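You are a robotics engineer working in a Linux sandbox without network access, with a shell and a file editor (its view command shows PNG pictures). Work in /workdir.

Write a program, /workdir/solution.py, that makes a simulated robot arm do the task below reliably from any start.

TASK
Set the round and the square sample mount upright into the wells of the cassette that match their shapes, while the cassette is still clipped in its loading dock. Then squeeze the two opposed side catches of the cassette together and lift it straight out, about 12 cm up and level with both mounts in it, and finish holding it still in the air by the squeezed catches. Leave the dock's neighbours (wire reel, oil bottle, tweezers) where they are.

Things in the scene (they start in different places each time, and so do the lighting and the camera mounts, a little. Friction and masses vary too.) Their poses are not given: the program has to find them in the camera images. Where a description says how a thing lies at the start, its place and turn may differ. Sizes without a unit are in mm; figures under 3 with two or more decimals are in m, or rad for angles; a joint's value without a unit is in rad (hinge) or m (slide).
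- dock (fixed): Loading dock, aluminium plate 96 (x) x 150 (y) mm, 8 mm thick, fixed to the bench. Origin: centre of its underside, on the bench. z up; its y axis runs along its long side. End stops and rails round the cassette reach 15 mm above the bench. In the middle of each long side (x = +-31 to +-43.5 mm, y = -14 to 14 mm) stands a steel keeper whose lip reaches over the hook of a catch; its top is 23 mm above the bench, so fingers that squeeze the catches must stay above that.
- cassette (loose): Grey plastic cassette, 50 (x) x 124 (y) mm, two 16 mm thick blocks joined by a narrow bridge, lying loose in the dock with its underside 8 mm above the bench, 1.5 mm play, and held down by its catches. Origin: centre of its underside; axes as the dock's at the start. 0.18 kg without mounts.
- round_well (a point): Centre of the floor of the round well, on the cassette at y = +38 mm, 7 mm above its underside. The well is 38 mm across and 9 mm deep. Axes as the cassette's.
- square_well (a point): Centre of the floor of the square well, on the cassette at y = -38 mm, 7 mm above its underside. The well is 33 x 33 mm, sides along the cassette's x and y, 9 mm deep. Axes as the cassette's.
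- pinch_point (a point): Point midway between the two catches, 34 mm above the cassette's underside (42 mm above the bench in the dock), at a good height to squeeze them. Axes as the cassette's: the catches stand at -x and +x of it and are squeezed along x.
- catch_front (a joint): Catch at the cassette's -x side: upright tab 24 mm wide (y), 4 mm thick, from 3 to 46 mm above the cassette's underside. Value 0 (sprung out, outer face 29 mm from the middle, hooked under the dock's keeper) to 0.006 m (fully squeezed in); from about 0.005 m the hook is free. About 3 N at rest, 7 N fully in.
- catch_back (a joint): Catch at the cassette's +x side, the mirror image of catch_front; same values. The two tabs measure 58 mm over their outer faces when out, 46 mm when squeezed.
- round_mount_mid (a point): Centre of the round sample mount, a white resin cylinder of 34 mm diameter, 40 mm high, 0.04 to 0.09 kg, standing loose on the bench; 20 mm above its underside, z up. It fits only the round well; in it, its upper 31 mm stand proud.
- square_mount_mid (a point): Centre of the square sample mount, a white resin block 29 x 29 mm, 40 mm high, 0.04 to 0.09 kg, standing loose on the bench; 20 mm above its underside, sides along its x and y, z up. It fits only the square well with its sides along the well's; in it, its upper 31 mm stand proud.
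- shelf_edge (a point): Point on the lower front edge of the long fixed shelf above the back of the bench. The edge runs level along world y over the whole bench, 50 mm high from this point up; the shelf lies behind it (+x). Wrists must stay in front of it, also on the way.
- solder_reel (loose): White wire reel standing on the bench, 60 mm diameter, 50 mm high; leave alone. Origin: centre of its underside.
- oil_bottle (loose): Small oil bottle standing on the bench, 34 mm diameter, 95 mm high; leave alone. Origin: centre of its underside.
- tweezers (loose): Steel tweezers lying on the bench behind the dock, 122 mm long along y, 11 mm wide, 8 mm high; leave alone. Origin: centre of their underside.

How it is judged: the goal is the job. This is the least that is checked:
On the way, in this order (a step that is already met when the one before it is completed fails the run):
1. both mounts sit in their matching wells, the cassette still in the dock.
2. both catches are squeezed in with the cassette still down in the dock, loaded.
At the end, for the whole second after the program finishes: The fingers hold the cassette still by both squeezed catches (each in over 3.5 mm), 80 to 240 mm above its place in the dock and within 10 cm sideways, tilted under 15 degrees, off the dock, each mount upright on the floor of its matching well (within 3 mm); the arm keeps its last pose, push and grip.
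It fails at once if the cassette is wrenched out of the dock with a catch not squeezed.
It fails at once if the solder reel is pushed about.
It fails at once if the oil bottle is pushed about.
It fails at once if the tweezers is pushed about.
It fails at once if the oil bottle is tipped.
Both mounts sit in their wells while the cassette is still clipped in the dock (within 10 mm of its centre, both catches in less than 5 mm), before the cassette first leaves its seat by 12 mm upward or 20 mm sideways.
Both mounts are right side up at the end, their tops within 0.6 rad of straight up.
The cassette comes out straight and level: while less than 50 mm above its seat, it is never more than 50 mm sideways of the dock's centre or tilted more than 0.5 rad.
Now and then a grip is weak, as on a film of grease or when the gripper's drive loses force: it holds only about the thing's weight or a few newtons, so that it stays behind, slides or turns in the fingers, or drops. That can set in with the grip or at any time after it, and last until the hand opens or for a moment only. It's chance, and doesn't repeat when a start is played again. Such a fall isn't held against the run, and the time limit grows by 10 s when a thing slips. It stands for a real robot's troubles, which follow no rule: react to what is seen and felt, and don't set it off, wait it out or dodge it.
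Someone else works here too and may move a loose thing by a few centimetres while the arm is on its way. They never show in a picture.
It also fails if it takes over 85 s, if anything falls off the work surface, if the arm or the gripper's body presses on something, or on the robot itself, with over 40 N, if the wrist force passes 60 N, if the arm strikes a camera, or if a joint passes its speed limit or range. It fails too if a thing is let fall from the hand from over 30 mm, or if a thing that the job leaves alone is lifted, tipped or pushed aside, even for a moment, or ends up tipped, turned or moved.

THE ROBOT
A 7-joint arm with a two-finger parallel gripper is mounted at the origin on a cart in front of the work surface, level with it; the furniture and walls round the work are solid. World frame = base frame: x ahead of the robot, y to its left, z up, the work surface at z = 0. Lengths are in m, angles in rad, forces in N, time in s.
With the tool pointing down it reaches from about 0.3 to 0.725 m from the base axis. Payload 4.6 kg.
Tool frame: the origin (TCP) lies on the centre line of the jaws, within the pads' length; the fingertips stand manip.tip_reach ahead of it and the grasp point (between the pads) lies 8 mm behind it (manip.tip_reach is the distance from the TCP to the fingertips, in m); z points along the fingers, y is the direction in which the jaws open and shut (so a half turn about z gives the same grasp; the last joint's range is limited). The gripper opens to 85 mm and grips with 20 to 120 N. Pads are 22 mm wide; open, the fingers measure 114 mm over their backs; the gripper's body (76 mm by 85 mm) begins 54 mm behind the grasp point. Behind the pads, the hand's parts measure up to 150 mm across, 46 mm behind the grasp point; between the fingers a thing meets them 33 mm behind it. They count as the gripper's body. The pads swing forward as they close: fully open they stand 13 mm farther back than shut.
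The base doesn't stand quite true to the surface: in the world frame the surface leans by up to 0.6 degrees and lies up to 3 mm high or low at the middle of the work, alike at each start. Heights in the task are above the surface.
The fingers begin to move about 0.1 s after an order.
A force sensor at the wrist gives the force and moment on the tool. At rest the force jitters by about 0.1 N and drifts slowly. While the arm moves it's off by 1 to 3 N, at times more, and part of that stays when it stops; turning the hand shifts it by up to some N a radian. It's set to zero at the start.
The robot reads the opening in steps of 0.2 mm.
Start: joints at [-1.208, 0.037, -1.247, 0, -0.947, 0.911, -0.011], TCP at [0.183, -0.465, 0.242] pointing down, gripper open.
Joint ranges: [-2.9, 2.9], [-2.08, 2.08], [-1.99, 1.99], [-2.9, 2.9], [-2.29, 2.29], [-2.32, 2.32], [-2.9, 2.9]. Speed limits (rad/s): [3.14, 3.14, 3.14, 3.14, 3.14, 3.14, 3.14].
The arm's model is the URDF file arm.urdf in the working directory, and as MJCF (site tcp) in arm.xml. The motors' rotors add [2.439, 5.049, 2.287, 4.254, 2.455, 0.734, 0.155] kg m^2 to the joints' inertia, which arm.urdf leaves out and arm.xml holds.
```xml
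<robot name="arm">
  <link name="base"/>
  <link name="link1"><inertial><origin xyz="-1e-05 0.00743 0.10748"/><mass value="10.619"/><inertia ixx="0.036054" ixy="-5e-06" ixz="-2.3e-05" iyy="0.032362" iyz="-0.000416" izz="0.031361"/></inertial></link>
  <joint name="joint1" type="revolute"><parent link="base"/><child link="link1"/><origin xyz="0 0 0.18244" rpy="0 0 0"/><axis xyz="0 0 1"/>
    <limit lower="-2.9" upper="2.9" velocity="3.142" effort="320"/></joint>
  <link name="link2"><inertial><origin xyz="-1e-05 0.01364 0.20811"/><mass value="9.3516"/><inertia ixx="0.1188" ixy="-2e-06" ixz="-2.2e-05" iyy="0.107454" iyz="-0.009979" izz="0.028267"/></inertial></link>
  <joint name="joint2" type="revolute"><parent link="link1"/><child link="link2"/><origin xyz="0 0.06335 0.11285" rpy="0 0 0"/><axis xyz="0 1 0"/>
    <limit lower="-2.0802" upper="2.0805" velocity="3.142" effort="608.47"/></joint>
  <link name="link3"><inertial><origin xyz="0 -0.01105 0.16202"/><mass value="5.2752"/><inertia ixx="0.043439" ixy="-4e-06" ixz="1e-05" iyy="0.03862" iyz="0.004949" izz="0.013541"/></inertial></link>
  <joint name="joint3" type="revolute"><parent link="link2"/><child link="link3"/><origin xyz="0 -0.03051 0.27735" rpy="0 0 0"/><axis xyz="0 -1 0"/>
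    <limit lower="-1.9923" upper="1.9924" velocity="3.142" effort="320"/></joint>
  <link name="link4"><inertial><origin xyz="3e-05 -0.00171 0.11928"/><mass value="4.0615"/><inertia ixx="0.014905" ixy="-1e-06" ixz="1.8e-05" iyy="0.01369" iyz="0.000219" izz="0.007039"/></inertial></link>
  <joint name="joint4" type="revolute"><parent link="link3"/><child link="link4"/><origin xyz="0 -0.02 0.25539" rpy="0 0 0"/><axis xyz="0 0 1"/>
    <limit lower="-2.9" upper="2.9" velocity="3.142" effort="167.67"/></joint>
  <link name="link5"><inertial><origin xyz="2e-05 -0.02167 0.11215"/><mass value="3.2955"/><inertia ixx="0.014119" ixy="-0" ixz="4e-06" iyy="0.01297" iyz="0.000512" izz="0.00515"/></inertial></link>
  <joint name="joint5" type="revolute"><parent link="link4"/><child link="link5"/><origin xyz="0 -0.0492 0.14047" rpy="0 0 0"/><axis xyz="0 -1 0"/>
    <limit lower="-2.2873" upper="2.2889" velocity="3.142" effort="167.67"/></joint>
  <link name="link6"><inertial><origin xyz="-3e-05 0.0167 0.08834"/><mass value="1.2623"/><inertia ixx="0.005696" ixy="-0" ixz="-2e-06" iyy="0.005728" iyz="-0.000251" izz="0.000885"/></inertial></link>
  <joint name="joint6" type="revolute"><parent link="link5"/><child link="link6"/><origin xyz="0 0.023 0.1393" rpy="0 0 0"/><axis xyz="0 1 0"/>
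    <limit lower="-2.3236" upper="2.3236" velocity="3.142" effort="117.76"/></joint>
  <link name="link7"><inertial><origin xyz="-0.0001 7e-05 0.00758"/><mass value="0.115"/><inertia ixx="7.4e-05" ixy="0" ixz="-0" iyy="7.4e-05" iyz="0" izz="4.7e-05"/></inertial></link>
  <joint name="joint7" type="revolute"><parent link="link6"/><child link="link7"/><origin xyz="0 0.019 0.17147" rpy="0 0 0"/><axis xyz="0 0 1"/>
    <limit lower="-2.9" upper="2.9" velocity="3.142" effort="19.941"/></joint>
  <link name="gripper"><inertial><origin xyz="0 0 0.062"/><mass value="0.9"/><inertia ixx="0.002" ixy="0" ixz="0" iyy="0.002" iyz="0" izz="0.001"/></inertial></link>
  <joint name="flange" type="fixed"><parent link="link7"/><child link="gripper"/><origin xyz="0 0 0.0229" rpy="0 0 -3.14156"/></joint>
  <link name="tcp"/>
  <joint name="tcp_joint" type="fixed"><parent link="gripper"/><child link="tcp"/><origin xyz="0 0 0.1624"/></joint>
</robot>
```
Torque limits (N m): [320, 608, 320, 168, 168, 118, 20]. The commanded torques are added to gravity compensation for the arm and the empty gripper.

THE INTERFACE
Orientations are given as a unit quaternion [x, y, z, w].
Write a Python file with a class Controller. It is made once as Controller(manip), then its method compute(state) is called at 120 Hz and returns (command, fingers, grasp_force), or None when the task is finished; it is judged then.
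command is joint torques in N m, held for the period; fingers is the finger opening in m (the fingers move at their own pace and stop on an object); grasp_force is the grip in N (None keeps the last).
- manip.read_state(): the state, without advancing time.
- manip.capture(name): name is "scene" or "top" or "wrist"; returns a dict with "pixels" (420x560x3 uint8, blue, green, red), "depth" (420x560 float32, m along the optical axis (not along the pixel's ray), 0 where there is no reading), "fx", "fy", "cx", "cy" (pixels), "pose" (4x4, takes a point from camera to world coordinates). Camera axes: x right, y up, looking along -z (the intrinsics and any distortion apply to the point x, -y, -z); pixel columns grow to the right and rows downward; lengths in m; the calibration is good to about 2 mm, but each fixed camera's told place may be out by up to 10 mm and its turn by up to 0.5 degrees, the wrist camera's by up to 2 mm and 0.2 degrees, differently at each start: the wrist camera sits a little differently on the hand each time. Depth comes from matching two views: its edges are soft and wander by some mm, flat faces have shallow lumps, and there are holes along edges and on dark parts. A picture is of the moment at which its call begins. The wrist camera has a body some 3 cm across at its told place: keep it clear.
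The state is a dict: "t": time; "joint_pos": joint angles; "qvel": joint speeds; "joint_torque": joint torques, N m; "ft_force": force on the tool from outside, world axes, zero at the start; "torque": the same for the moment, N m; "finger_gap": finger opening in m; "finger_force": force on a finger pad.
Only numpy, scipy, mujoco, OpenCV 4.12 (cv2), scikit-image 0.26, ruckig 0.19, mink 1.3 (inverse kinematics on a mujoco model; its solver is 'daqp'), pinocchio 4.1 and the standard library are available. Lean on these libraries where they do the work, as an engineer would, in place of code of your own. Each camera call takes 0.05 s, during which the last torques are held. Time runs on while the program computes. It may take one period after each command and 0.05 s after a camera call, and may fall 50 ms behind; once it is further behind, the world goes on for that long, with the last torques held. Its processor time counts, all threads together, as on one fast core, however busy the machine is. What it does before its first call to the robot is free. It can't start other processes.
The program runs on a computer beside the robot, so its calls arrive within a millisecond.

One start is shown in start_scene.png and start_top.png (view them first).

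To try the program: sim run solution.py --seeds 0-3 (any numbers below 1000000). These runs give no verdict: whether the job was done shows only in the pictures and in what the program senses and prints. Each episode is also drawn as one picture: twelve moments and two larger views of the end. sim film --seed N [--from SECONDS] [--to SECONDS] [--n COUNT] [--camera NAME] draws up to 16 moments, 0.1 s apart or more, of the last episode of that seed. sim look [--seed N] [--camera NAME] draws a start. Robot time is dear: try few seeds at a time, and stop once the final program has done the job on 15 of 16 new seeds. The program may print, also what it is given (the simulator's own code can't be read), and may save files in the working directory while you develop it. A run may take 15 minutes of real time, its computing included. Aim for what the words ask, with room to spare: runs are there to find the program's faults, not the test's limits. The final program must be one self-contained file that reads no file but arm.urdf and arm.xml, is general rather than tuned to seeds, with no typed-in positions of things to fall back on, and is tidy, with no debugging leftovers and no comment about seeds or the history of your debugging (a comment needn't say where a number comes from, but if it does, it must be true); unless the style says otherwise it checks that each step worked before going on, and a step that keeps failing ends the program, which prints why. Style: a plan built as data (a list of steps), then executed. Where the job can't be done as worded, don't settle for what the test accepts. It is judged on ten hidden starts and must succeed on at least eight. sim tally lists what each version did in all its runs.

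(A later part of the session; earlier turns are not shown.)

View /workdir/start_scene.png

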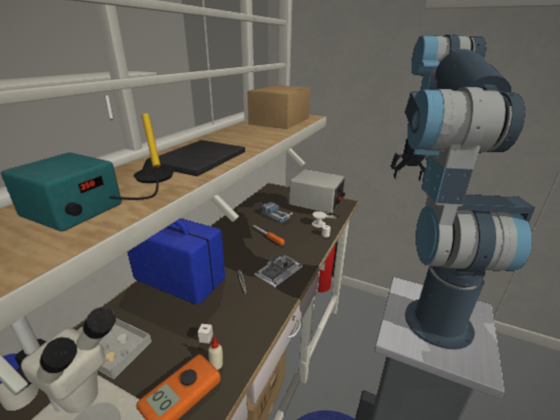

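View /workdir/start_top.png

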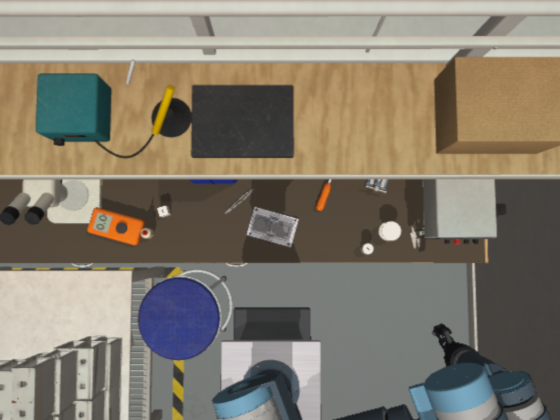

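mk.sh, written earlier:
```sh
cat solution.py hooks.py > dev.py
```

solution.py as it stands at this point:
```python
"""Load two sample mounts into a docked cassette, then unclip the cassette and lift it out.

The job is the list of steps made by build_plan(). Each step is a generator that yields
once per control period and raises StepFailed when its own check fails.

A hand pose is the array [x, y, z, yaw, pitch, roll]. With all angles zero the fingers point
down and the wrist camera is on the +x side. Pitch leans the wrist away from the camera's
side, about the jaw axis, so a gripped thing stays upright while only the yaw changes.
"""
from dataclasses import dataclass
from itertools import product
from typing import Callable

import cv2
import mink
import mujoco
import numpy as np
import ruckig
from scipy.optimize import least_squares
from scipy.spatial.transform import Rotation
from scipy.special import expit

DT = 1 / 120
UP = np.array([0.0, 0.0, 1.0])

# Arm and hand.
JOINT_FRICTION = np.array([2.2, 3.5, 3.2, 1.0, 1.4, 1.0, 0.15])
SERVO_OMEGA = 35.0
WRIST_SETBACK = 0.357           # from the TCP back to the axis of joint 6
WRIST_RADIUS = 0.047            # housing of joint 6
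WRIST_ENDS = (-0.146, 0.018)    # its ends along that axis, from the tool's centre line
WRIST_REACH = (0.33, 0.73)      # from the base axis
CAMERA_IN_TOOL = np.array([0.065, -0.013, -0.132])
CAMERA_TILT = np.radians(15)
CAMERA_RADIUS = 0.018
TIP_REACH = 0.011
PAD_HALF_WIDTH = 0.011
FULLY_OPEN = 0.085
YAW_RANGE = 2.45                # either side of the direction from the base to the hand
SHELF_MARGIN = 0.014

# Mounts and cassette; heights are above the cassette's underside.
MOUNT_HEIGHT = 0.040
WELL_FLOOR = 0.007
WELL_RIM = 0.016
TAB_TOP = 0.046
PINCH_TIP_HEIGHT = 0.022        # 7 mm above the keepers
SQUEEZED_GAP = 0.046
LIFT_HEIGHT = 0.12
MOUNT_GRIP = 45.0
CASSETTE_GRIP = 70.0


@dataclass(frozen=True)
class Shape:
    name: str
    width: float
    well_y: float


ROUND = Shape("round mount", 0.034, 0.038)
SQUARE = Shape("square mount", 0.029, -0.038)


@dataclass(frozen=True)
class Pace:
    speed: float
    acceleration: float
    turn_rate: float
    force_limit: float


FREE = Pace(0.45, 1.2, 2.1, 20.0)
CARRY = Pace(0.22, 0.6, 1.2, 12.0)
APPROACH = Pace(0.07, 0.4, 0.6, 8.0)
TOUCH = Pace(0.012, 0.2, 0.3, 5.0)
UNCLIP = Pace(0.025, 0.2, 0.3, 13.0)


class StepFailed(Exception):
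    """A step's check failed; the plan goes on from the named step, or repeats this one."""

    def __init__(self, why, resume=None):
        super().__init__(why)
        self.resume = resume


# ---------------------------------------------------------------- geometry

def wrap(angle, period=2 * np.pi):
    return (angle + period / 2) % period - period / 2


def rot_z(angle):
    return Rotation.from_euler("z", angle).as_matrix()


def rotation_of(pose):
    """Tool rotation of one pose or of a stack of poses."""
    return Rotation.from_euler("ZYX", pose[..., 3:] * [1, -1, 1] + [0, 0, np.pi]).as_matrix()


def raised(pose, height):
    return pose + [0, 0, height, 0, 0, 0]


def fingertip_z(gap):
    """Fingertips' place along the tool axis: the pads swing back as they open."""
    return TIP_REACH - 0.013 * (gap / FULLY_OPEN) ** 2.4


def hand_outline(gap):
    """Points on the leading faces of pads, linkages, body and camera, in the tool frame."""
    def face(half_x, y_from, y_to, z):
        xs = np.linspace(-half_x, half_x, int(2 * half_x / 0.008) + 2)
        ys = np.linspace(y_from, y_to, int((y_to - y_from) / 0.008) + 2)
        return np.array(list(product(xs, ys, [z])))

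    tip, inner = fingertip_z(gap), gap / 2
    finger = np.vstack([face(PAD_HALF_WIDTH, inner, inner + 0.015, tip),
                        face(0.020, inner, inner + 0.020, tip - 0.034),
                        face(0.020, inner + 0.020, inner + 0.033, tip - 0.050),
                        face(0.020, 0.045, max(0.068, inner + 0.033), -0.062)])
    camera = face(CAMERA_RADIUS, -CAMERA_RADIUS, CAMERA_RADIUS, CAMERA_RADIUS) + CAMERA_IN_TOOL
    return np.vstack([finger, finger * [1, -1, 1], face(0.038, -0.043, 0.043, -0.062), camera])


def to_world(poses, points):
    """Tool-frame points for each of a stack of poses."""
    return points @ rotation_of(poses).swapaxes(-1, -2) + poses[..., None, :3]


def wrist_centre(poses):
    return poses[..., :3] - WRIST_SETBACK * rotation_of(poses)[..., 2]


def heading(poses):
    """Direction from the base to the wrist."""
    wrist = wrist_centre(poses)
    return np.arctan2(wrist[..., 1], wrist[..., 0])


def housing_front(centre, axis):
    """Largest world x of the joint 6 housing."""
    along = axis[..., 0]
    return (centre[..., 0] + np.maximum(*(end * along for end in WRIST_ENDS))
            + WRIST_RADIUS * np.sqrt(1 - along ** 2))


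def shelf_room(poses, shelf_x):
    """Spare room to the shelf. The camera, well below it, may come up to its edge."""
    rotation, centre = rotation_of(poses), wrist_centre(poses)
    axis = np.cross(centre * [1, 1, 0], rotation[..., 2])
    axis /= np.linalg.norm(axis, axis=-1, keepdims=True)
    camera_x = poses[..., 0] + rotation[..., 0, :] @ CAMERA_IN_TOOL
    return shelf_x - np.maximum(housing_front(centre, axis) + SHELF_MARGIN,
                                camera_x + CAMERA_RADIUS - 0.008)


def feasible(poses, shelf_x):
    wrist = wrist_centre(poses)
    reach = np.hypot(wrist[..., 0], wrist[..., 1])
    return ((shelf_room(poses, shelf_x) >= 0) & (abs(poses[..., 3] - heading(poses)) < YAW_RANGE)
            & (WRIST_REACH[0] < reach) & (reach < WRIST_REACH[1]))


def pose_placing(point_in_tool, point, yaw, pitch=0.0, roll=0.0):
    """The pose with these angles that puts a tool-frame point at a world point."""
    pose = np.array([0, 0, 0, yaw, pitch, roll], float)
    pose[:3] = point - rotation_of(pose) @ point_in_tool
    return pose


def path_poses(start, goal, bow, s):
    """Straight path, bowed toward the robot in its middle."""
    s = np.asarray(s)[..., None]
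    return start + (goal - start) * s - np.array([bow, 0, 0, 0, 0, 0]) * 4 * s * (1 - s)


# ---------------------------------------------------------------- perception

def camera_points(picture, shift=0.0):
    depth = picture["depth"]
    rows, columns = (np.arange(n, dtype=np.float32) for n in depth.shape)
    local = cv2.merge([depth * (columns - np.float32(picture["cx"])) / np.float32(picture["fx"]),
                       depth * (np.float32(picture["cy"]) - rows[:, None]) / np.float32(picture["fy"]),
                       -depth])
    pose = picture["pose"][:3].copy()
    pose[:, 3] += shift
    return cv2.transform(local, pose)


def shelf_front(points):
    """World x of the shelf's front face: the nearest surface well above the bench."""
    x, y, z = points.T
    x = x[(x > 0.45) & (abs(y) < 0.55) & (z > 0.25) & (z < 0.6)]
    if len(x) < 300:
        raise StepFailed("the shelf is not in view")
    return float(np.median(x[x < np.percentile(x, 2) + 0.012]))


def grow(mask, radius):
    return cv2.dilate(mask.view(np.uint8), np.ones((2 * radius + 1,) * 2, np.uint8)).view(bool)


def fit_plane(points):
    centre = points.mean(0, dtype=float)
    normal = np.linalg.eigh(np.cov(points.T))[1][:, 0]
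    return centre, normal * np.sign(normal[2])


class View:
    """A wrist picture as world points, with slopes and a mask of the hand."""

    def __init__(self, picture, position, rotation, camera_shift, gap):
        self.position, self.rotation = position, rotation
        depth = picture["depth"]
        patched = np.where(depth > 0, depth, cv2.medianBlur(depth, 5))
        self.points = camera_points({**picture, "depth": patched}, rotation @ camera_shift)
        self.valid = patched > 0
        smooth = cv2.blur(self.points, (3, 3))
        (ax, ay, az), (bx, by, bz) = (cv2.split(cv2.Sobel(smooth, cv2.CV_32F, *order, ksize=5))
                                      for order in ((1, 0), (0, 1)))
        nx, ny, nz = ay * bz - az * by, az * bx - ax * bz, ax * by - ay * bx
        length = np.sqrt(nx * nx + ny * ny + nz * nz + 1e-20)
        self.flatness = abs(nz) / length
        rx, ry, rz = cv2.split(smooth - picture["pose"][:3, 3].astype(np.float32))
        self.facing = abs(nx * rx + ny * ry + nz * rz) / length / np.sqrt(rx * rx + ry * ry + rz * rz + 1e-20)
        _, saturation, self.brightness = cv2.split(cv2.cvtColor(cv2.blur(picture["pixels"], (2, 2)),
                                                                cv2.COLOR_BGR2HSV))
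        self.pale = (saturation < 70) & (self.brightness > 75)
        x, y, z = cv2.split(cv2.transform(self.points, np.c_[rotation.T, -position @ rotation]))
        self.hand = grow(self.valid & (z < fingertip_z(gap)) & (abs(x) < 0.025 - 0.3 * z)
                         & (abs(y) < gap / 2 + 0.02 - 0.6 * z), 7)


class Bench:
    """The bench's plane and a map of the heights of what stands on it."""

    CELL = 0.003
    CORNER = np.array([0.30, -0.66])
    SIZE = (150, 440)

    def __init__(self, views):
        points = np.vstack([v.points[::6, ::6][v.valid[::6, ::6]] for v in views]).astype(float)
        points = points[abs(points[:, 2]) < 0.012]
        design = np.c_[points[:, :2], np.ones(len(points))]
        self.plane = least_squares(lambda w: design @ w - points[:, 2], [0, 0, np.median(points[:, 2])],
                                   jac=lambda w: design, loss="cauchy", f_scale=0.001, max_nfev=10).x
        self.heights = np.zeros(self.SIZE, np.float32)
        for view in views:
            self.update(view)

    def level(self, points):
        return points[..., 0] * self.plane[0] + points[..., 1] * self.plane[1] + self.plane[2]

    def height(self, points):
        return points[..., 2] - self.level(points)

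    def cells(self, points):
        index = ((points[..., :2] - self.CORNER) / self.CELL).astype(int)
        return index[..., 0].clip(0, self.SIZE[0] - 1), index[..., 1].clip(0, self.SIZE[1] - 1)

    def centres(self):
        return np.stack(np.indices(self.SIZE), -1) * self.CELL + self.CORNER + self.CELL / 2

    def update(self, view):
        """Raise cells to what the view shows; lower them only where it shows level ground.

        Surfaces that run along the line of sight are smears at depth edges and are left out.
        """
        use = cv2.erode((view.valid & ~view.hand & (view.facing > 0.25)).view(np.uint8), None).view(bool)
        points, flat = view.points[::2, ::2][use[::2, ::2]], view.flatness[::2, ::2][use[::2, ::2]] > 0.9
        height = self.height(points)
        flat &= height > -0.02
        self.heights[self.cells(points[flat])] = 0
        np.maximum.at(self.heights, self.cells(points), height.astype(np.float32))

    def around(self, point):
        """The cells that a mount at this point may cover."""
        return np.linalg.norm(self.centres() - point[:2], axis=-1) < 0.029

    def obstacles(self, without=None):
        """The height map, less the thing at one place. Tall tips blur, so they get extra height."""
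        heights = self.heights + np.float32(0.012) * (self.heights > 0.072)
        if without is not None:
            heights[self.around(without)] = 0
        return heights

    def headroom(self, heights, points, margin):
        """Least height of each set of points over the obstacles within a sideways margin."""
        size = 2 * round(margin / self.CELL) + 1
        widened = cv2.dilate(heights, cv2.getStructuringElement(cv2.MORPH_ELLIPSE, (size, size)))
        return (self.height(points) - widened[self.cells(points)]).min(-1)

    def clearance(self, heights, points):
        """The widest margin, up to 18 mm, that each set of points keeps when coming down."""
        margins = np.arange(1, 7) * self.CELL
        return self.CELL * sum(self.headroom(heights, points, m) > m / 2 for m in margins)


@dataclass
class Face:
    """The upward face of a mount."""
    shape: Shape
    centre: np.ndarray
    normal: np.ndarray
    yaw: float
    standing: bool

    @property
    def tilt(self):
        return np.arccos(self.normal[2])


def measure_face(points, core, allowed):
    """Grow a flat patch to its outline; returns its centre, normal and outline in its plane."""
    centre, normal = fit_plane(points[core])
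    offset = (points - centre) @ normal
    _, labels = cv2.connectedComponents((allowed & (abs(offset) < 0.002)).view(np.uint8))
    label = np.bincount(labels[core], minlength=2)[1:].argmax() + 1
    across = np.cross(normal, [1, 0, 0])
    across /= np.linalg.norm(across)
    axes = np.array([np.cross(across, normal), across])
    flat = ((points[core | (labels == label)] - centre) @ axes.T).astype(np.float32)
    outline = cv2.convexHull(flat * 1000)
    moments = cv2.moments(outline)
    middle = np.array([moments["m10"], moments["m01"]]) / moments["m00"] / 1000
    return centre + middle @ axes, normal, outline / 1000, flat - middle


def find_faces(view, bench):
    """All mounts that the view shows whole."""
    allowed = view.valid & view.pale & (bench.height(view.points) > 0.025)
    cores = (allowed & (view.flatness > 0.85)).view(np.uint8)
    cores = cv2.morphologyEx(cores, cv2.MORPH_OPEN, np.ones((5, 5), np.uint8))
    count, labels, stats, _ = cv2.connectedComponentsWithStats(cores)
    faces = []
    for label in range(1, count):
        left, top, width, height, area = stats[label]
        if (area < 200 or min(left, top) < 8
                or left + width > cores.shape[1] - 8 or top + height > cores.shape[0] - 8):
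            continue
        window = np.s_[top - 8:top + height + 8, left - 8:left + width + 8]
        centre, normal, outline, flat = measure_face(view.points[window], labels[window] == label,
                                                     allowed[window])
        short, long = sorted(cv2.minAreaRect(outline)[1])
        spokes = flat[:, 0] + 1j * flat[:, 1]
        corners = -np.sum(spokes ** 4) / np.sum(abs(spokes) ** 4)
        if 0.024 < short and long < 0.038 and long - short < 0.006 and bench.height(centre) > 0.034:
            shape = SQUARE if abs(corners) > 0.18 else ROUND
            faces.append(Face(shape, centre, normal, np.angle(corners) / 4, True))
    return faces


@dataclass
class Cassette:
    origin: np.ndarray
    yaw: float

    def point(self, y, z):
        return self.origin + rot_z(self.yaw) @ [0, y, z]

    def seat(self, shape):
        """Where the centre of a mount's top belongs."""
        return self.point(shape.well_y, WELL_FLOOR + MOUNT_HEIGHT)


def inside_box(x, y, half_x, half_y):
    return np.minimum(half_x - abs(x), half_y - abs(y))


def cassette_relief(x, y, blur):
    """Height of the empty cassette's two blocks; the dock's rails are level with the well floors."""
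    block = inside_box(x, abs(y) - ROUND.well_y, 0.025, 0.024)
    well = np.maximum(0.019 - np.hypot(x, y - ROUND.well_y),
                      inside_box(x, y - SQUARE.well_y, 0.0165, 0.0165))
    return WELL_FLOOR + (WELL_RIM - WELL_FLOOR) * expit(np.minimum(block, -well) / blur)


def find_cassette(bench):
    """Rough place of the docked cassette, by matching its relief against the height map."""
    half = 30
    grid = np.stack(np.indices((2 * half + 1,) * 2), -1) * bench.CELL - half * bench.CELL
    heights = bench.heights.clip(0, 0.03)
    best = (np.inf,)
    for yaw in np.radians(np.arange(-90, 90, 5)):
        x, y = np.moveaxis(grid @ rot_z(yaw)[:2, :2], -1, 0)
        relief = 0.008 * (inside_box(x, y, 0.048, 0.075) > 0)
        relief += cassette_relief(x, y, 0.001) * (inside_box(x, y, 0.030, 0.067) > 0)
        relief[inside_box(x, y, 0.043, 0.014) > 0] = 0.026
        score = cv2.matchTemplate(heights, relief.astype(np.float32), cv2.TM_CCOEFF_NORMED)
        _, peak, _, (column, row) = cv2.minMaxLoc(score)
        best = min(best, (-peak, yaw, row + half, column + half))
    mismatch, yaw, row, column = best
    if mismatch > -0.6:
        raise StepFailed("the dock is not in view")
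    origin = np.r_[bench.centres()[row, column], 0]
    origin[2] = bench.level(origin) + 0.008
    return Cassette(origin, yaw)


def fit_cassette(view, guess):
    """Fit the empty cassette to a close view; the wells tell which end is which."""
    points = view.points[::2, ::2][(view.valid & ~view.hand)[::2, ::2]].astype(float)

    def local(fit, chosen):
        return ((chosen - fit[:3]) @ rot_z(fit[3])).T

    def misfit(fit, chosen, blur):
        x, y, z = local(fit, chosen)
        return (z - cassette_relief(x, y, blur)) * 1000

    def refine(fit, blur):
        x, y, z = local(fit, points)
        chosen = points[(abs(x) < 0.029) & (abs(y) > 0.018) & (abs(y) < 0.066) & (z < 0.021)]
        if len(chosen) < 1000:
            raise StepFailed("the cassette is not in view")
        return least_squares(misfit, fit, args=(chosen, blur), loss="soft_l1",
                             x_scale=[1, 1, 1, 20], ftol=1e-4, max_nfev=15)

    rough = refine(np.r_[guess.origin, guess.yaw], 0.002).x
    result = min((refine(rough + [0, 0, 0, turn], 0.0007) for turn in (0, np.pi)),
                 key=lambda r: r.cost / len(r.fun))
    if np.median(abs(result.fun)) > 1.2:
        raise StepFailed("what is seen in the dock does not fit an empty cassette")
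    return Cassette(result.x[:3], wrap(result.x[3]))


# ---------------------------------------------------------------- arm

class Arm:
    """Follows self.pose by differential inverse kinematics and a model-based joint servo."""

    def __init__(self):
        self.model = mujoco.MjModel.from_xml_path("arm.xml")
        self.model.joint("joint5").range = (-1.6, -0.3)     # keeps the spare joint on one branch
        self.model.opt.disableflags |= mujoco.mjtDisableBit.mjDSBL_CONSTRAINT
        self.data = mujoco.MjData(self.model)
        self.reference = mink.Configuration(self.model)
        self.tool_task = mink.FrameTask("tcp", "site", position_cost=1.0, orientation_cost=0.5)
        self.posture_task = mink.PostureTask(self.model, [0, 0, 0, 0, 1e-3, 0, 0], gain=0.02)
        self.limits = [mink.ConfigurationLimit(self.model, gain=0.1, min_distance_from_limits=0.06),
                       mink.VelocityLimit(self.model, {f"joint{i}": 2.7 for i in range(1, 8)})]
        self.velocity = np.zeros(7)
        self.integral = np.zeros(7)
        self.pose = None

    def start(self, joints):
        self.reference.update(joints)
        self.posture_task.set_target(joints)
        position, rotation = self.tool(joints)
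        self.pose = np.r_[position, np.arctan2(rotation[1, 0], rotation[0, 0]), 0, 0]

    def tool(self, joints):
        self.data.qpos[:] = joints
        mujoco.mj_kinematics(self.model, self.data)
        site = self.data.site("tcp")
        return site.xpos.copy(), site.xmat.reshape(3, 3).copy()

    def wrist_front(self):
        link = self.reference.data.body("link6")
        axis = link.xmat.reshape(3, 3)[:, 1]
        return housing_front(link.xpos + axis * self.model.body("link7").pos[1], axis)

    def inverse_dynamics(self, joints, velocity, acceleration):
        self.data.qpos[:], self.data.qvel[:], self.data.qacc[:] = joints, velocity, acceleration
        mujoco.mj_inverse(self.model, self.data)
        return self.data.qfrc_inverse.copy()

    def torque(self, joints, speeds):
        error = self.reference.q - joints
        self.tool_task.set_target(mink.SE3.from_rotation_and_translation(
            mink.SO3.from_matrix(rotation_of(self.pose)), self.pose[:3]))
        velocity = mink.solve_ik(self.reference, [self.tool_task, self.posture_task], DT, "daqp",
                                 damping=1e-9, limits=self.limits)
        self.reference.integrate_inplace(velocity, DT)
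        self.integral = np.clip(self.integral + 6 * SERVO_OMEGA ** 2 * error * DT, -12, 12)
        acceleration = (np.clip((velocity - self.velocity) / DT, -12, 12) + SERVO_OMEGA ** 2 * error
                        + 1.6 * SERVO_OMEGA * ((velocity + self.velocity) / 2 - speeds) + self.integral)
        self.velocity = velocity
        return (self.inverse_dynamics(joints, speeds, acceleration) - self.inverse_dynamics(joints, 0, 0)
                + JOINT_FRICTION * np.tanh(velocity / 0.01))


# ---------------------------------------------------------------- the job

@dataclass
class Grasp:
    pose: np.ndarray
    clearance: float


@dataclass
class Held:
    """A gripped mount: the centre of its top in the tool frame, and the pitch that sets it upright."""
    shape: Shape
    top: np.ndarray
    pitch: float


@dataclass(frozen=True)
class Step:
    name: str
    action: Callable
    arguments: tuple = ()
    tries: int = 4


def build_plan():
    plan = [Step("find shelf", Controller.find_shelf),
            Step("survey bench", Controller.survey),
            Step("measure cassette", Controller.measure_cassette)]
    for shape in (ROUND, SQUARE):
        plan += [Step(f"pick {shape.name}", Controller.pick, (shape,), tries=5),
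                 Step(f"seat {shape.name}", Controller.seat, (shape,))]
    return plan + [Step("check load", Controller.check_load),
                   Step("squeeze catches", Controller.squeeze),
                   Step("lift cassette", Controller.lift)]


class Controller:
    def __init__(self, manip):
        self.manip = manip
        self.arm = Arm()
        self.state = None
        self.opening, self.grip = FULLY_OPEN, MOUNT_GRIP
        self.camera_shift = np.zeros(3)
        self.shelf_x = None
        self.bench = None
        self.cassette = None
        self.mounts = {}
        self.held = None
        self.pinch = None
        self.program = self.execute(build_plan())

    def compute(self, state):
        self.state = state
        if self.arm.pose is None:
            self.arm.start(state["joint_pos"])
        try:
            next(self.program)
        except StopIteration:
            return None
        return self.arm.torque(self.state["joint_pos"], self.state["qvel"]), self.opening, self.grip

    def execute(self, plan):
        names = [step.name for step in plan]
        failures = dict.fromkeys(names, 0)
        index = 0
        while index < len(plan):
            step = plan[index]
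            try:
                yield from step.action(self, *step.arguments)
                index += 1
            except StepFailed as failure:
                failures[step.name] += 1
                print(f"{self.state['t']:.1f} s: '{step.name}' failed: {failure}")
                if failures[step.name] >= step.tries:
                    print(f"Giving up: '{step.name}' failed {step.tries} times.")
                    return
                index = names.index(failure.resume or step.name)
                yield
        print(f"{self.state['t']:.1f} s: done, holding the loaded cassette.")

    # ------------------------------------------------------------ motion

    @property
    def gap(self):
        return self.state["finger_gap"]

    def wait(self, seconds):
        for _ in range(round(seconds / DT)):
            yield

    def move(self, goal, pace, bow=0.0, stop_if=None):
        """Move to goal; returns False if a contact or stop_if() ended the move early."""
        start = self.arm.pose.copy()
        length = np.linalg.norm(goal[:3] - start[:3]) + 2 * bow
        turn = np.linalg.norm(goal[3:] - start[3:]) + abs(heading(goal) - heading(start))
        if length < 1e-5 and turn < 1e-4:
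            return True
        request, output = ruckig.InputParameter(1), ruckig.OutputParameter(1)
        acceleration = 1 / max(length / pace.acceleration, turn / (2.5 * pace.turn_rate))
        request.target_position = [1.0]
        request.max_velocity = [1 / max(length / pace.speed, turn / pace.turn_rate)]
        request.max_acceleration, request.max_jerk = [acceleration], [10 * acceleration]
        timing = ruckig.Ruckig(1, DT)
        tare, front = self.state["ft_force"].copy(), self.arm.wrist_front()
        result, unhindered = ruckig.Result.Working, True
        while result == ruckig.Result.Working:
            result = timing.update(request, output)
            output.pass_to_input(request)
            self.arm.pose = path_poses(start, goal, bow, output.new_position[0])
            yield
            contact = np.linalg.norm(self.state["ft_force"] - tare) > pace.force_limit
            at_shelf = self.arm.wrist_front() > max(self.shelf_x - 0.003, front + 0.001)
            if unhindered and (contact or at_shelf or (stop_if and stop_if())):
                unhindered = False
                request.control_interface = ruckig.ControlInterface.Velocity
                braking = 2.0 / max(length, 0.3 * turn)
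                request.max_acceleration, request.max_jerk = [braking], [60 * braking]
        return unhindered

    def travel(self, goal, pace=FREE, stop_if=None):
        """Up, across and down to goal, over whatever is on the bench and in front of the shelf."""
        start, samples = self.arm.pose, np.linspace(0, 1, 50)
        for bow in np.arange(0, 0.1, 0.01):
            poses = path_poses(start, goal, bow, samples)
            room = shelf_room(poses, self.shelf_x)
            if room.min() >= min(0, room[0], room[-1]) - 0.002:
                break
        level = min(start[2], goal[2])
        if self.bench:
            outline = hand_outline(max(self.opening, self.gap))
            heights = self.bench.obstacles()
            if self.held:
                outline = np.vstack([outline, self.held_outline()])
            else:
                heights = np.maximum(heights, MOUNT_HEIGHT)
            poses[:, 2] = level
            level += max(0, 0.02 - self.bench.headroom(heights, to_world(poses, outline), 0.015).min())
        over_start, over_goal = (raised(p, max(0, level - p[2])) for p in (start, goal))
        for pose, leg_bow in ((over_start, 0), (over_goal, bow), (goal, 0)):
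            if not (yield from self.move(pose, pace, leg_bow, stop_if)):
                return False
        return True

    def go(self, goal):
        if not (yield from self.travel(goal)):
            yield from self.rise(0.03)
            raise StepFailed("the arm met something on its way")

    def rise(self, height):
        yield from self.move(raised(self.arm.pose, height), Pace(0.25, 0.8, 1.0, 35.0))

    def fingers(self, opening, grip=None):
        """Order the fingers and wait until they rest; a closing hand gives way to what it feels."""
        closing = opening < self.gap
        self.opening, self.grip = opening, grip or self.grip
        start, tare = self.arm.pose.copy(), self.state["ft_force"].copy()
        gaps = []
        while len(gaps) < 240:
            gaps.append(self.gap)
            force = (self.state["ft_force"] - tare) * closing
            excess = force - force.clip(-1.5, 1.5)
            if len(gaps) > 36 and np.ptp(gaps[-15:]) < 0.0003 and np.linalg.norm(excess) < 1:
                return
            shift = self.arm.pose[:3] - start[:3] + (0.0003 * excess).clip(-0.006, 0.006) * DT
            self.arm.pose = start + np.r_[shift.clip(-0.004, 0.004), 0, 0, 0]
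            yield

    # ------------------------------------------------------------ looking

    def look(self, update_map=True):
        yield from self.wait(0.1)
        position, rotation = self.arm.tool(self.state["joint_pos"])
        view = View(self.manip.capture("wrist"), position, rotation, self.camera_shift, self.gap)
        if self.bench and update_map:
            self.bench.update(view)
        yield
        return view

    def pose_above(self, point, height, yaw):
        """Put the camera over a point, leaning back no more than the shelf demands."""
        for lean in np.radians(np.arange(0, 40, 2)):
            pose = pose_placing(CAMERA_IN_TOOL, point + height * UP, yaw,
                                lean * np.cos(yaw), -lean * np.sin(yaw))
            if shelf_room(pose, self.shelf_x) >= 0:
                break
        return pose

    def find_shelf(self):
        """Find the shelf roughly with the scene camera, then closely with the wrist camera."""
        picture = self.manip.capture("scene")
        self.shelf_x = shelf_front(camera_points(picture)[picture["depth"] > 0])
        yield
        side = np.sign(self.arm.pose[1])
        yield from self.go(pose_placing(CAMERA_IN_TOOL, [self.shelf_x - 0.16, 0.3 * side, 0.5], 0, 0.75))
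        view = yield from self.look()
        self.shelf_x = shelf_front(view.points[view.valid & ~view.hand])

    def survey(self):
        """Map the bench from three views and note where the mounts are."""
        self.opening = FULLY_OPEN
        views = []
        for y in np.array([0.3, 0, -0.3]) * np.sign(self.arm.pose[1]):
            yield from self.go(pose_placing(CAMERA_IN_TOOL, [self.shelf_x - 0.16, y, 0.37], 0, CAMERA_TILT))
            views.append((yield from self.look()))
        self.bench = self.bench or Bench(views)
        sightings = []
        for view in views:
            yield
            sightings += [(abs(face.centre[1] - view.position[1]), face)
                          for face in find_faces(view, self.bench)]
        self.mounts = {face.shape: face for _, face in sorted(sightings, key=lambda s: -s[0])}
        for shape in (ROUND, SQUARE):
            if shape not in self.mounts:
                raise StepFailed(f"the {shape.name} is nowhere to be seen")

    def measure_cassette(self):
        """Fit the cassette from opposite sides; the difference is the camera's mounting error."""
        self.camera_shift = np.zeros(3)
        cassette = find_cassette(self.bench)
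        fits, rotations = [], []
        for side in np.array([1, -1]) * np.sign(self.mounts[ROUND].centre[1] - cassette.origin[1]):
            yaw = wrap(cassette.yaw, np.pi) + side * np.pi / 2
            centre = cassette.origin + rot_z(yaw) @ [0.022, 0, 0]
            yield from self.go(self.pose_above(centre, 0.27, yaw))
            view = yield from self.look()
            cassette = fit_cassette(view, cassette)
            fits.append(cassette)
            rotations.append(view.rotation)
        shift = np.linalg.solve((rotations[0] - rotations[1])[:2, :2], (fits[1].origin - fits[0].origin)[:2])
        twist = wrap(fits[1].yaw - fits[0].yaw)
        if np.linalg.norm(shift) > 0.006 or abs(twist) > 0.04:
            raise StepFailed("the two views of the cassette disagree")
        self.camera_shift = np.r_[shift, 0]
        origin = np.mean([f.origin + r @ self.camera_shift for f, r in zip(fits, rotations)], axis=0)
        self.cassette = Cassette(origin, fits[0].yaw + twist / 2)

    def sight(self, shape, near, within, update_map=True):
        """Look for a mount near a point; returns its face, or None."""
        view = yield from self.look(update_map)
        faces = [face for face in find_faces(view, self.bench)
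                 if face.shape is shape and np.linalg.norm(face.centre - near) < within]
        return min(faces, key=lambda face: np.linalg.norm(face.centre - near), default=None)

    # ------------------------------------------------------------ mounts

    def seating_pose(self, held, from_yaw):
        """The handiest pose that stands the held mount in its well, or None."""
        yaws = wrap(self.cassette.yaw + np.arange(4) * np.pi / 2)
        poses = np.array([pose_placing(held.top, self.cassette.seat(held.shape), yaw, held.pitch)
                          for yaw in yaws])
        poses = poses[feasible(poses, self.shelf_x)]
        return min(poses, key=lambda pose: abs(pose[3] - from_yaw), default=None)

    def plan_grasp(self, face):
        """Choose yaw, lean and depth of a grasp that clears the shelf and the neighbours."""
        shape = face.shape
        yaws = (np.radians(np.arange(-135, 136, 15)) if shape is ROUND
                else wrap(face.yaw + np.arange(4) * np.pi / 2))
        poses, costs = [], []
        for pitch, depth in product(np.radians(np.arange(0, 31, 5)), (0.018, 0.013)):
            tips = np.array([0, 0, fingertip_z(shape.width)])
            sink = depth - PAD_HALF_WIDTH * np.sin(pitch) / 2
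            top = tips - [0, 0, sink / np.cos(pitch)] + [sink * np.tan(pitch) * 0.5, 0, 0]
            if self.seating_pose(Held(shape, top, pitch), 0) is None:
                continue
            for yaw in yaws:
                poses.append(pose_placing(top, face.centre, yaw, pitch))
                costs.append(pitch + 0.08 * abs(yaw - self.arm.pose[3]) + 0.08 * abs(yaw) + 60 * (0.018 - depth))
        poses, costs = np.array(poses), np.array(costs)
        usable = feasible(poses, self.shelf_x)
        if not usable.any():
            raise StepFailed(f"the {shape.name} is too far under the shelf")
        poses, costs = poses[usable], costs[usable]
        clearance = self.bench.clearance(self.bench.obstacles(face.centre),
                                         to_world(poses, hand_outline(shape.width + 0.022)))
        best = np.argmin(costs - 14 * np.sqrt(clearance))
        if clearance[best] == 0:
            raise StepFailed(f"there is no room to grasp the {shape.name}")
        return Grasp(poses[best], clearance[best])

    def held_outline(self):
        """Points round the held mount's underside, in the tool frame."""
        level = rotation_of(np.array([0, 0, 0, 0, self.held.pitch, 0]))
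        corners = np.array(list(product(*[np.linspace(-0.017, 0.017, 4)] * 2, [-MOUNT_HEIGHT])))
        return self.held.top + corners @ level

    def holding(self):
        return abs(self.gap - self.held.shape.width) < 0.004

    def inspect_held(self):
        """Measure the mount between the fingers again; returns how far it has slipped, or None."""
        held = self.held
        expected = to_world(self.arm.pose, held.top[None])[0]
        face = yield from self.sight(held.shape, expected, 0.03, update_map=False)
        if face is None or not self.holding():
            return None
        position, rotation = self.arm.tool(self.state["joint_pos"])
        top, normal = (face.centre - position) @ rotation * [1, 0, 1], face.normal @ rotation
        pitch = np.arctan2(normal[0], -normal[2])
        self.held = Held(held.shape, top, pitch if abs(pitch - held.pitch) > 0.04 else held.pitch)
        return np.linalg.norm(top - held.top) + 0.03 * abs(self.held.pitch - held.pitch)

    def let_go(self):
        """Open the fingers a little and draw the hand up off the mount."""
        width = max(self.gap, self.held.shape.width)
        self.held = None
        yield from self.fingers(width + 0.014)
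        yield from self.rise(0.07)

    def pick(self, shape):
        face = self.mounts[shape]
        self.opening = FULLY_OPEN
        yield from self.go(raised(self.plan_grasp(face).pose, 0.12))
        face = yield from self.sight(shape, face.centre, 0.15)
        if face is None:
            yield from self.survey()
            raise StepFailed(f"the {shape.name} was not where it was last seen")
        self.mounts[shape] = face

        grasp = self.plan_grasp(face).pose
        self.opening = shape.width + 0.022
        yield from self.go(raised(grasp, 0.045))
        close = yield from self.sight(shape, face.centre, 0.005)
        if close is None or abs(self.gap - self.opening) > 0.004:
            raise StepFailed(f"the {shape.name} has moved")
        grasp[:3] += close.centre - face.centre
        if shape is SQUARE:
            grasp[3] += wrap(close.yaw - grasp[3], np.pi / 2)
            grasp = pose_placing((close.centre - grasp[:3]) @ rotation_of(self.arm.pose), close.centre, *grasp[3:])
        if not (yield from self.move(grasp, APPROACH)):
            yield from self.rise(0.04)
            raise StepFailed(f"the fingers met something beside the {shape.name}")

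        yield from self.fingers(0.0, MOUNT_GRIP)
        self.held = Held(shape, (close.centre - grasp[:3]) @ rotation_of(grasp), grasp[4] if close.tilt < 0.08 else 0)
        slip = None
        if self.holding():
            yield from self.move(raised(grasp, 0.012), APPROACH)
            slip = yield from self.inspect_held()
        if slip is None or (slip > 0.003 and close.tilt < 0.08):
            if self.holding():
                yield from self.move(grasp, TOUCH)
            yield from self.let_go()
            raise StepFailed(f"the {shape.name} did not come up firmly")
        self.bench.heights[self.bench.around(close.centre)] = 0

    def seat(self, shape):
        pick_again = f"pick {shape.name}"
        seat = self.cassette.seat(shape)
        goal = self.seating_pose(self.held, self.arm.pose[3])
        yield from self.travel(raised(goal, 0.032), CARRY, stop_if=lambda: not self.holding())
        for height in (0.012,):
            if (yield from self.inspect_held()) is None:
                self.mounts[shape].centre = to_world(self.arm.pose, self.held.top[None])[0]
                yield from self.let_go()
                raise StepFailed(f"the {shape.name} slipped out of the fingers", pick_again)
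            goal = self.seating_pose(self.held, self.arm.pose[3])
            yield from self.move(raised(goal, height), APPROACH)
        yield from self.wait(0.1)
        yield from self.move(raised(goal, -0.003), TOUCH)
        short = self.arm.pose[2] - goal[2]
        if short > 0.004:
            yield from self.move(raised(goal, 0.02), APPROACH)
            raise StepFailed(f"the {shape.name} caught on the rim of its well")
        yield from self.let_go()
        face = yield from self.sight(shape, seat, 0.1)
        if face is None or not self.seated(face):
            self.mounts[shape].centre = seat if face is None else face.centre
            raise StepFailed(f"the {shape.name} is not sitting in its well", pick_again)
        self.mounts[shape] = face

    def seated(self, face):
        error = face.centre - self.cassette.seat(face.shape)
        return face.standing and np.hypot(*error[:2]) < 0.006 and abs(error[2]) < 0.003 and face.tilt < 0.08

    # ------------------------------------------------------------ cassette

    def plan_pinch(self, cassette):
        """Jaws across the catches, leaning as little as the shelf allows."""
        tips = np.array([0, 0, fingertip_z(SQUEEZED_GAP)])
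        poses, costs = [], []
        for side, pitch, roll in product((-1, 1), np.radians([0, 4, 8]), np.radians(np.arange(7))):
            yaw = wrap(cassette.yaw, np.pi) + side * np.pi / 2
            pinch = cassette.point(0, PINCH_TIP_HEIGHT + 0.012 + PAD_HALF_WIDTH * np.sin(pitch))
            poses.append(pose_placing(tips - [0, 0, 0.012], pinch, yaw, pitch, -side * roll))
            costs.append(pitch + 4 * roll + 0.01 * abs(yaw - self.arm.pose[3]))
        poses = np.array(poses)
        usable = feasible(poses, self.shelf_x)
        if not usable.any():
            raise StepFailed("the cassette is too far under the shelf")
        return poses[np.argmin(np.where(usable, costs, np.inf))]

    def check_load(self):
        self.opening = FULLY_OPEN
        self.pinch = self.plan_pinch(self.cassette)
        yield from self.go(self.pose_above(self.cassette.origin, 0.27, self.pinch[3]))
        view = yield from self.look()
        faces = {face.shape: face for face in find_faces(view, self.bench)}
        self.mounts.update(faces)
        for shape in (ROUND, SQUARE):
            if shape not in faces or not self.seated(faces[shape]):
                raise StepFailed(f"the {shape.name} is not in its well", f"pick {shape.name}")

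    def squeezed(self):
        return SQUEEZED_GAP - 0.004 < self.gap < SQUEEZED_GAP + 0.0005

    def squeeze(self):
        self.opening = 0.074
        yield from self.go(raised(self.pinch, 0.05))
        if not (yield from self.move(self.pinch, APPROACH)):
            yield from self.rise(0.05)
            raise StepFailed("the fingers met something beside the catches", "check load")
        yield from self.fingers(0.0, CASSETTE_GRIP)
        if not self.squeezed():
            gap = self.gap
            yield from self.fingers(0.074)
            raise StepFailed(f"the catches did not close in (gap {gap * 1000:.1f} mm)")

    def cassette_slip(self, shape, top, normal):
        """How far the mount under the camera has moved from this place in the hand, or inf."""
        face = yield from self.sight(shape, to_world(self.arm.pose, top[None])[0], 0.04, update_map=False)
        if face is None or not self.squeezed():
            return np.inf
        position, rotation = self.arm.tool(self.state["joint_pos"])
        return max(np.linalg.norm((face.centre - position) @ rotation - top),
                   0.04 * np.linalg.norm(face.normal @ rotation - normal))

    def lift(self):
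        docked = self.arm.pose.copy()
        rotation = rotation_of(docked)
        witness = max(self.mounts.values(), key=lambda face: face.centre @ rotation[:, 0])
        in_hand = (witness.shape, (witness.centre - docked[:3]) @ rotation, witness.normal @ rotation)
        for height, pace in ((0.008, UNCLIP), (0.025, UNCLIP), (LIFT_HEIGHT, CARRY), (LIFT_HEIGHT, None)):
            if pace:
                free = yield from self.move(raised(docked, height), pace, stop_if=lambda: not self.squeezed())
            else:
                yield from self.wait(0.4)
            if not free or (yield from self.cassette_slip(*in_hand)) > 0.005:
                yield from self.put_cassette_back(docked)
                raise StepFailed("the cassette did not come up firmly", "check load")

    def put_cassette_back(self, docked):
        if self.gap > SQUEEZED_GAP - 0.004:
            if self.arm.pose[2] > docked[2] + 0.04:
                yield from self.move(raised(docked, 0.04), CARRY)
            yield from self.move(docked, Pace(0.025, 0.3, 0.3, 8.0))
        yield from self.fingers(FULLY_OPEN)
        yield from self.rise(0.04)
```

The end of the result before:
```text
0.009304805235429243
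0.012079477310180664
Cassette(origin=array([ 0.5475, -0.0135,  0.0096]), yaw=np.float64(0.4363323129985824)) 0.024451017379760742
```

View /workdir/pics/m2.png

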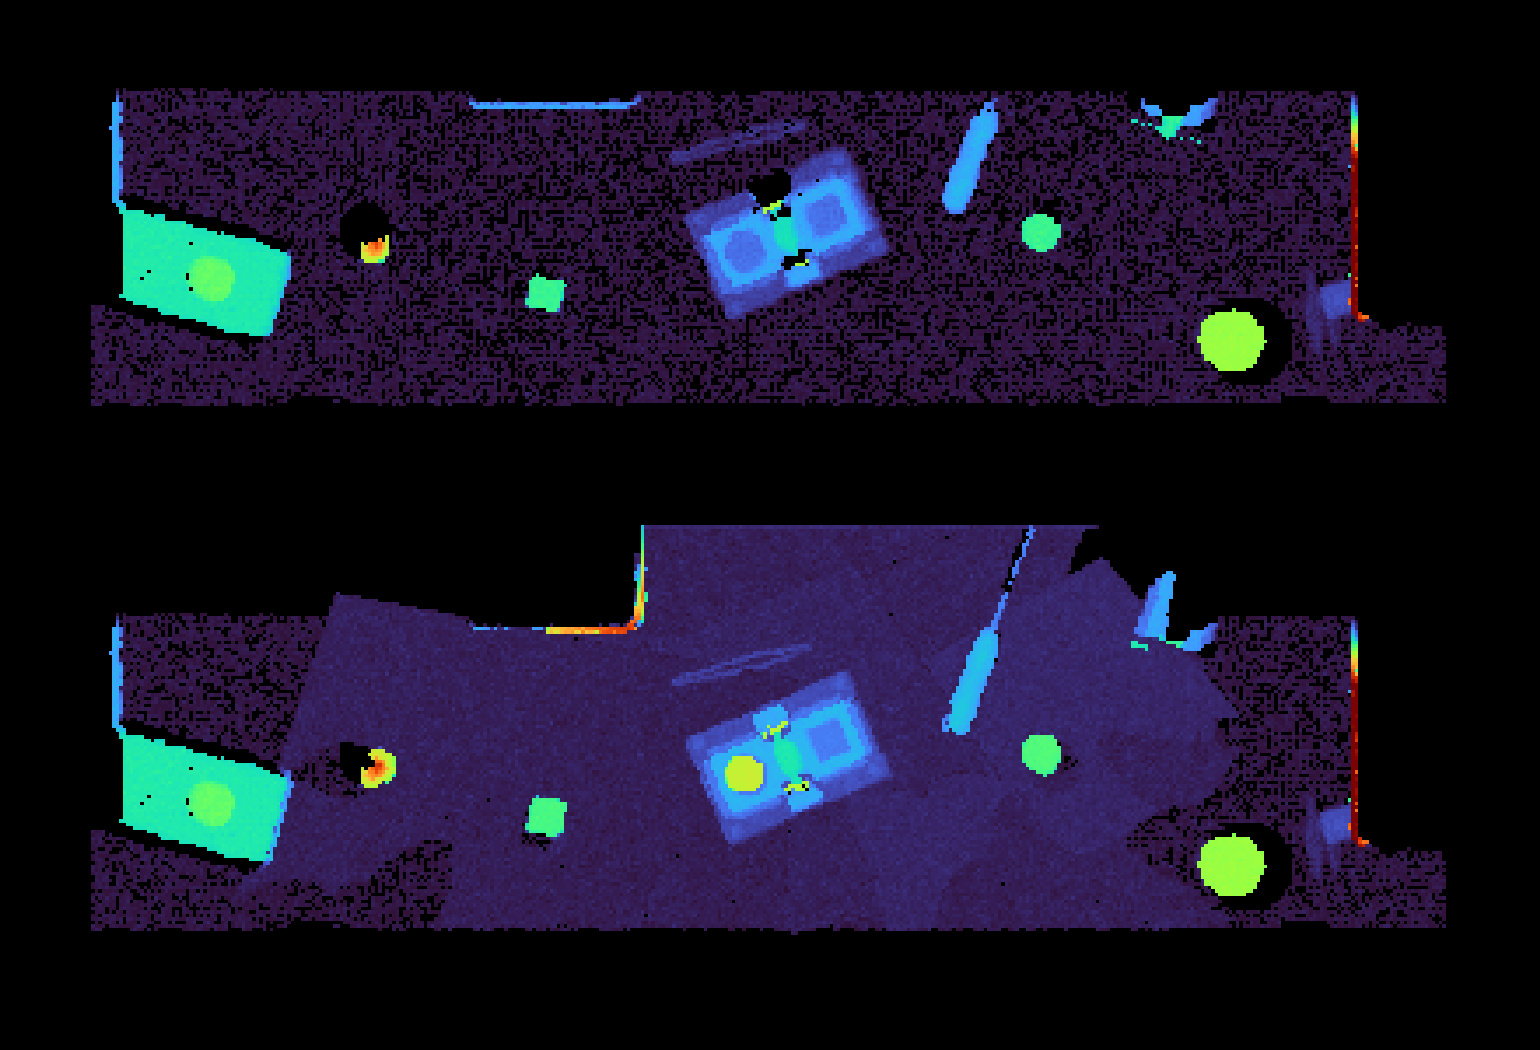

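```bash
cd /workdir; cat > ed.py <<'E'
s=open('solution.py').read()
def rep(a,b,n=1):
    global s
    assert a in s,a
    s=s.replace(a,b,n)
def between(a,b,new):
    global s
    i=s.index(a); j=s.index(b,i) if b else len(s)
    s=s[:i]+new+s[j:]
def save(): open('solution.py','w').write(s)
E
python - <<'E'
from ed import *
between('        """The height map, less','        if without is not None','''        """The height map, less the mount at one place.

        The bottle's thin tip blurs and its far side is hidden, so whatever is that tall is padded.
        """
        tall = np.where(self.heights > 0.072, self.heights + 0.01, 0).astype(np.float32)
        heights = np.maximum.reduce([self.heights, self.widen(tall, self.CELL),
                                     self.widen(tall, 0.012).clip(0, 0.066)])
''')
between('        size = 2 * round(margin','    def clearance','''        return (self.height(points) - self.widen(heights, margin)[self.cells(points)]).min(-1)

''')
rep('    def around(self','''    def widen(self, heights, margin):
        size = 2 * round(margin / self.CELL) + 1
        return cv2.dilate(heights, cv2.getStructuringElement(cv2.MORPH_ELLIPSE, (size, size)))

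    def around(self''')
save()
E
sh mk.sh; sim run dev.py --seeds 0-2
```

```text
seed 0: ran (62.27 s)
  peaks (forces smoothed over 0.04 s; joint_speed as a share of its limit): {'wrist_N': 12.05, 'joint_speed': 0.69}
  printed:
      9.3 Grasp(pose=array([ 0.454 , -0.2595,  0.0353,  0.    ,  0.0873,  0.    ]), clearance=np.float64(0.018000000000000002))
      10.8 round mount  [2.7 0.7 0.3] 0.013
      10.8 Grasp(pose=array([ 0.4567, -0.2588,  0.0356,  0.    ,  0.0873,  0.    ]), clearance=np.float64(0.018000000000000002))
      11.5 round mount  [-0.4  0.4 -0.1] 0.008
      13.6 round mount held [-0.2 -0.2 -0.6] 0.006
      17.3 round mount held [-0.2 -0.3  0.1] 0.008
      20.3 round mount  [ 0.4 -0.4 -0. ] 0.009
      20.3 Grasp(pose=array([ 0.4889,  0.3093,  0.0344, -1.086 ,  0.0873,  0.    ]), clearance=np.float64(0.009000000000000001))
      21.4 square mount  [2.1 1.1 0.4] 0.017
      21.4 Grasp(pose=array([ 0.491 ,  0.3104,  0.0348, -1.1192,  0.0873,  0.    ]), clearance=np.float64(0.009000000000000001))
      22.2 square mount  [ 0.   0.2 -0.1] 0.012
      24.4 square mount held [-0.7 -0.5 -0.5] 0.008
      27.6 square mount held [-0.5 -0.4  0.2] 0.012
      30.6 square mount  [ 0.3 -0.5 -0.1] 0.008
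    32.1 s: 'check load' failed: the square mount is not in its well
      32.1 Grasp(pose=array([ 0.5243,  0.0355,  0.0503, -2.0401,  0.    ,  0.    ]), clearance=np.float64(0.015))
      33.0 square mount  [-0.8  0.1  0. ] 0.014
      33.0 Grasp(pose=array([ 0.5235,  0.0356,  0.0503, -1.9844,  0.    ,  0.    ]), clearance=np.float64(0.015))
      33.8 square mount  [-0.3  0.1 -0. ] 0.005
      36.0 square mount held [-1.   0.6 -0.6] 0.009
      37.5 square mount held [-0.9  0.2  0.1] 0.012
      40.5 square mount  [-0.3  0.4 -0.1] 0.013
    41.7 s: 'check load' failed: the square mount is not in its well
      41.7 Grasp(pose=array([ 0.5237,  0.0364,  0.0503, -2.0286,  0.    ,  0.    ]), clearance=np.float64(0.012))
      42.6 square mount  [ 0.1 -0.2 -0. ] 0.017
      42.6 Grasp(pose=array([ 0.5238,  0.0362,  0.0503, -1.98  ,  0.    ,  0.    ]), clearance=np.float64(0.012))
      43.4 square mount  [ 0.1 -0.2  0. ] 0.009
      45.6 square mount held [-1.   0.4 -0.6] 0.006
      47.2 square mount held [-0.7  0.1  0.2] 0.01
      50.1 square mount  [-0.1  0.3 -0.1] 0.014
    51.4 s: 'check load' failed: the square mount is not in its well
      51.4 Grasp(pose=array([ 0.5238,  0.0362,  0.0503, -2.016 ,  0.    ,  0.    ]), clearance=np.float64(0.012))
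      52.3 square mount  [-0.4 -0.1  0. ] 0.022
      52.3 Grasp(pose=array([ 0.5234,  0.0361,  0.0503, -1.9992,  0.    ,  0.    ]), clearance=np.float64(0.012))
      53.0 square mount  [ 0.3 -0.3 -0.1] 0.008
      55.2 square mount held [-0.8  0.5 -0.5] 0.01
      56.8 square mount held [-0.8  0.4  0.2] 0.011
      59.8 square mount  [-0.1  0.5 -0.1] 0.013
    61.0 s: 'check load' failed: the square mount is not in its well
    Giving up: 'check load' failed 4 times.
    shelf 0.6206 min room mm 14.6 shift [ 1.3504 -0.9157  0.    ] Cassette(origin=array([0.5398, 0.0704, 0.0114]), yaw=np.float64(-0.43111419495591274))
    data/run_17992228019.pkl
seed 1: ran (44.64 s)
  peaks (forces smoothed over 0.04 s; joint_speed as a share of its limit): {'wrist_N': 44.0, 'joint_speed': 0.7}
  printed:
      8.9 Grasp(pose=array([ 0.5519, -0.232 ,  0.0321,  0.2618,  0.    ,  0.    ]), clearance=np.float64(0.018000000000000002))
      10.6 round mount  [ 2.2 -1.   1.3] 0.02
      10.6 Grasp(pose=array([ 0.5541, -0.2331,  0.0334,  0.5236,  0.    ,  0.    ]), clearance=np.float64(0.018000000000000002))
      11.3 round mount  [ 0.  -0.3  0.6] 0.006
      13.4 round mount held [ 0.1 -0.5 -0.1] 0.005
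      16.6 round mount held [ 0.4 -0.3  0.2] 0.004
      19.5 round mount  [-0.4  0.   0.3] 0.009
      19.5 Grasp(pose=array([ 0.4986,  0.1928,  0.0314, -0.183 ,  0.0873,  0.    ]), clearance=np.float64(0.018000000000000002))
      20.6 square mount  [ 2.3 -0.8  1.3] 0.007
      20.6 Grasp(pose=array([ 0.5009,  0.192 ,  0.0327, -0.2013,  0.0873,  0.    ]), clearance=np.float64(0.018000000000000002))
      21.4 square mount  [-0.2 -0.5  0.6] 0.009
      23.5 square mount held [ 0.1 -1.  -0.1] 0.007
      26.6 square mount held [ 0.5 -0.6  0.1] 0.007
      29.5 square mount  [0.  0.2 0.7] 0.008
    34.0 s: 'squeeze catches' failed: the catches did not close in (gap 41.2 mm)
    37.1 s: 'squeeze catches' failed: the catches did not close in (gap 41.2 mm)
    40.2 s: 'squeeze catches' failed: the catches did not close in (gap 41.2 mm)
    43.3 s: 'squeeze catches' failed: the catches did not close in (gap 41.2 mm)
    Giving up: 'squeeze catches' failed 4 times.
    shelf 0.6226 min room mm 17.3 shift [1.3702 1.0044 0.    ] Cassette(origin=array([ 0.5511, -0.014 ,  0.0091]), yaw=np.float64(0.4073653799900383))
    data/run_17992227865.pkl
seed 2: ran (43.88 s)
  peaks (forces smoothed over 0.04 s; joint_speed as a share of its limit): {'wrist_N': 44.85, 'joint_speed': 0.75}; upsets: ['round_mount was moved 19 mm at 5.8 s']
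  printed:
      9.0 Grasp(pose=array([ 0.4856,  0.2025,  0.0335, -0.7854,  0.    ,  0.    ]), clearance=np.float64(0.018000000000000002))
      10.4 round mount  [19.8 -9.6  0.4] 0.016
      10.4 Grasp(pose=array([ 0.5054,  0.1929,  0.0339, -0.5236,  0.    ,  0.    ]), clearance=np.float64(0.018000000000000002))
      11.2 round mount  [ 0.8  0.5 -0.2] 0.009
      13.3 round mount held [-0.7  0.6 -0.7] 0.008
      15.8 round mount held [0.2 0.3 0.1] 0.007
      18.9 round mount  [ 0.4  0.8 -0.2] 0.005
      18.9 Grasp(pose=array([ 0.4802, -0.1664,  0.0347,  0.0111,  0.    ,  0.    ]), clearance=np.float64(0.018000000000000002))
      20.0 square mount  [2.9 2.3 0.6] 0.008
      20.0 Grasp(pose=array([ 0.4831, -0.1641,  0.0352, -0.0015,  0.    ,  0.    ]), clearance=np.float64(0.018000000000000002))
      20.8 square mount  [ 0.4  0.5 -0.2] 0.006
      22.9 square mount held [ 0.  -0.2 -0.6] 0.009
      25.5 square mount held [ 0.1 -0.2  0.1] 0.01
      28.6 square mount  [-0.3  0.5 -0.2] 0.007
    33.1 s: 'squeeze catches' failed: the catches did not close in (gap 41.0 mm)
    36.3 s: 'squeeze catches' failed: the catches did not close in (gap 40.8 mm)
    39.4 s: 'squeeze catches' failed: the catches did not close in (gap 40.8 mm)
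    42.6 s: 'squeeze catches' failed: the catches did not close in (gap 41.0 mm)
    Giving up: 'squeeze catches' failed 4 times.
    shelf 0.6207 min room mm 19.8 shift [ 1.7708 -1.1312  0.    ] Cassette(origin=array([0.4972, 0.0181, 0.0109]), yaw=np.float64(-0.36909907062158576))
    data/run_17992227865.pkl
seed 0 drawn, picture: /workdir/pics/film_8_0.png
seed 1 drawn, picture: /workdir/pics/film_8_1.png
seed 2 drawn, picture: /workdir/pics/film_8_2.png
3 run
```

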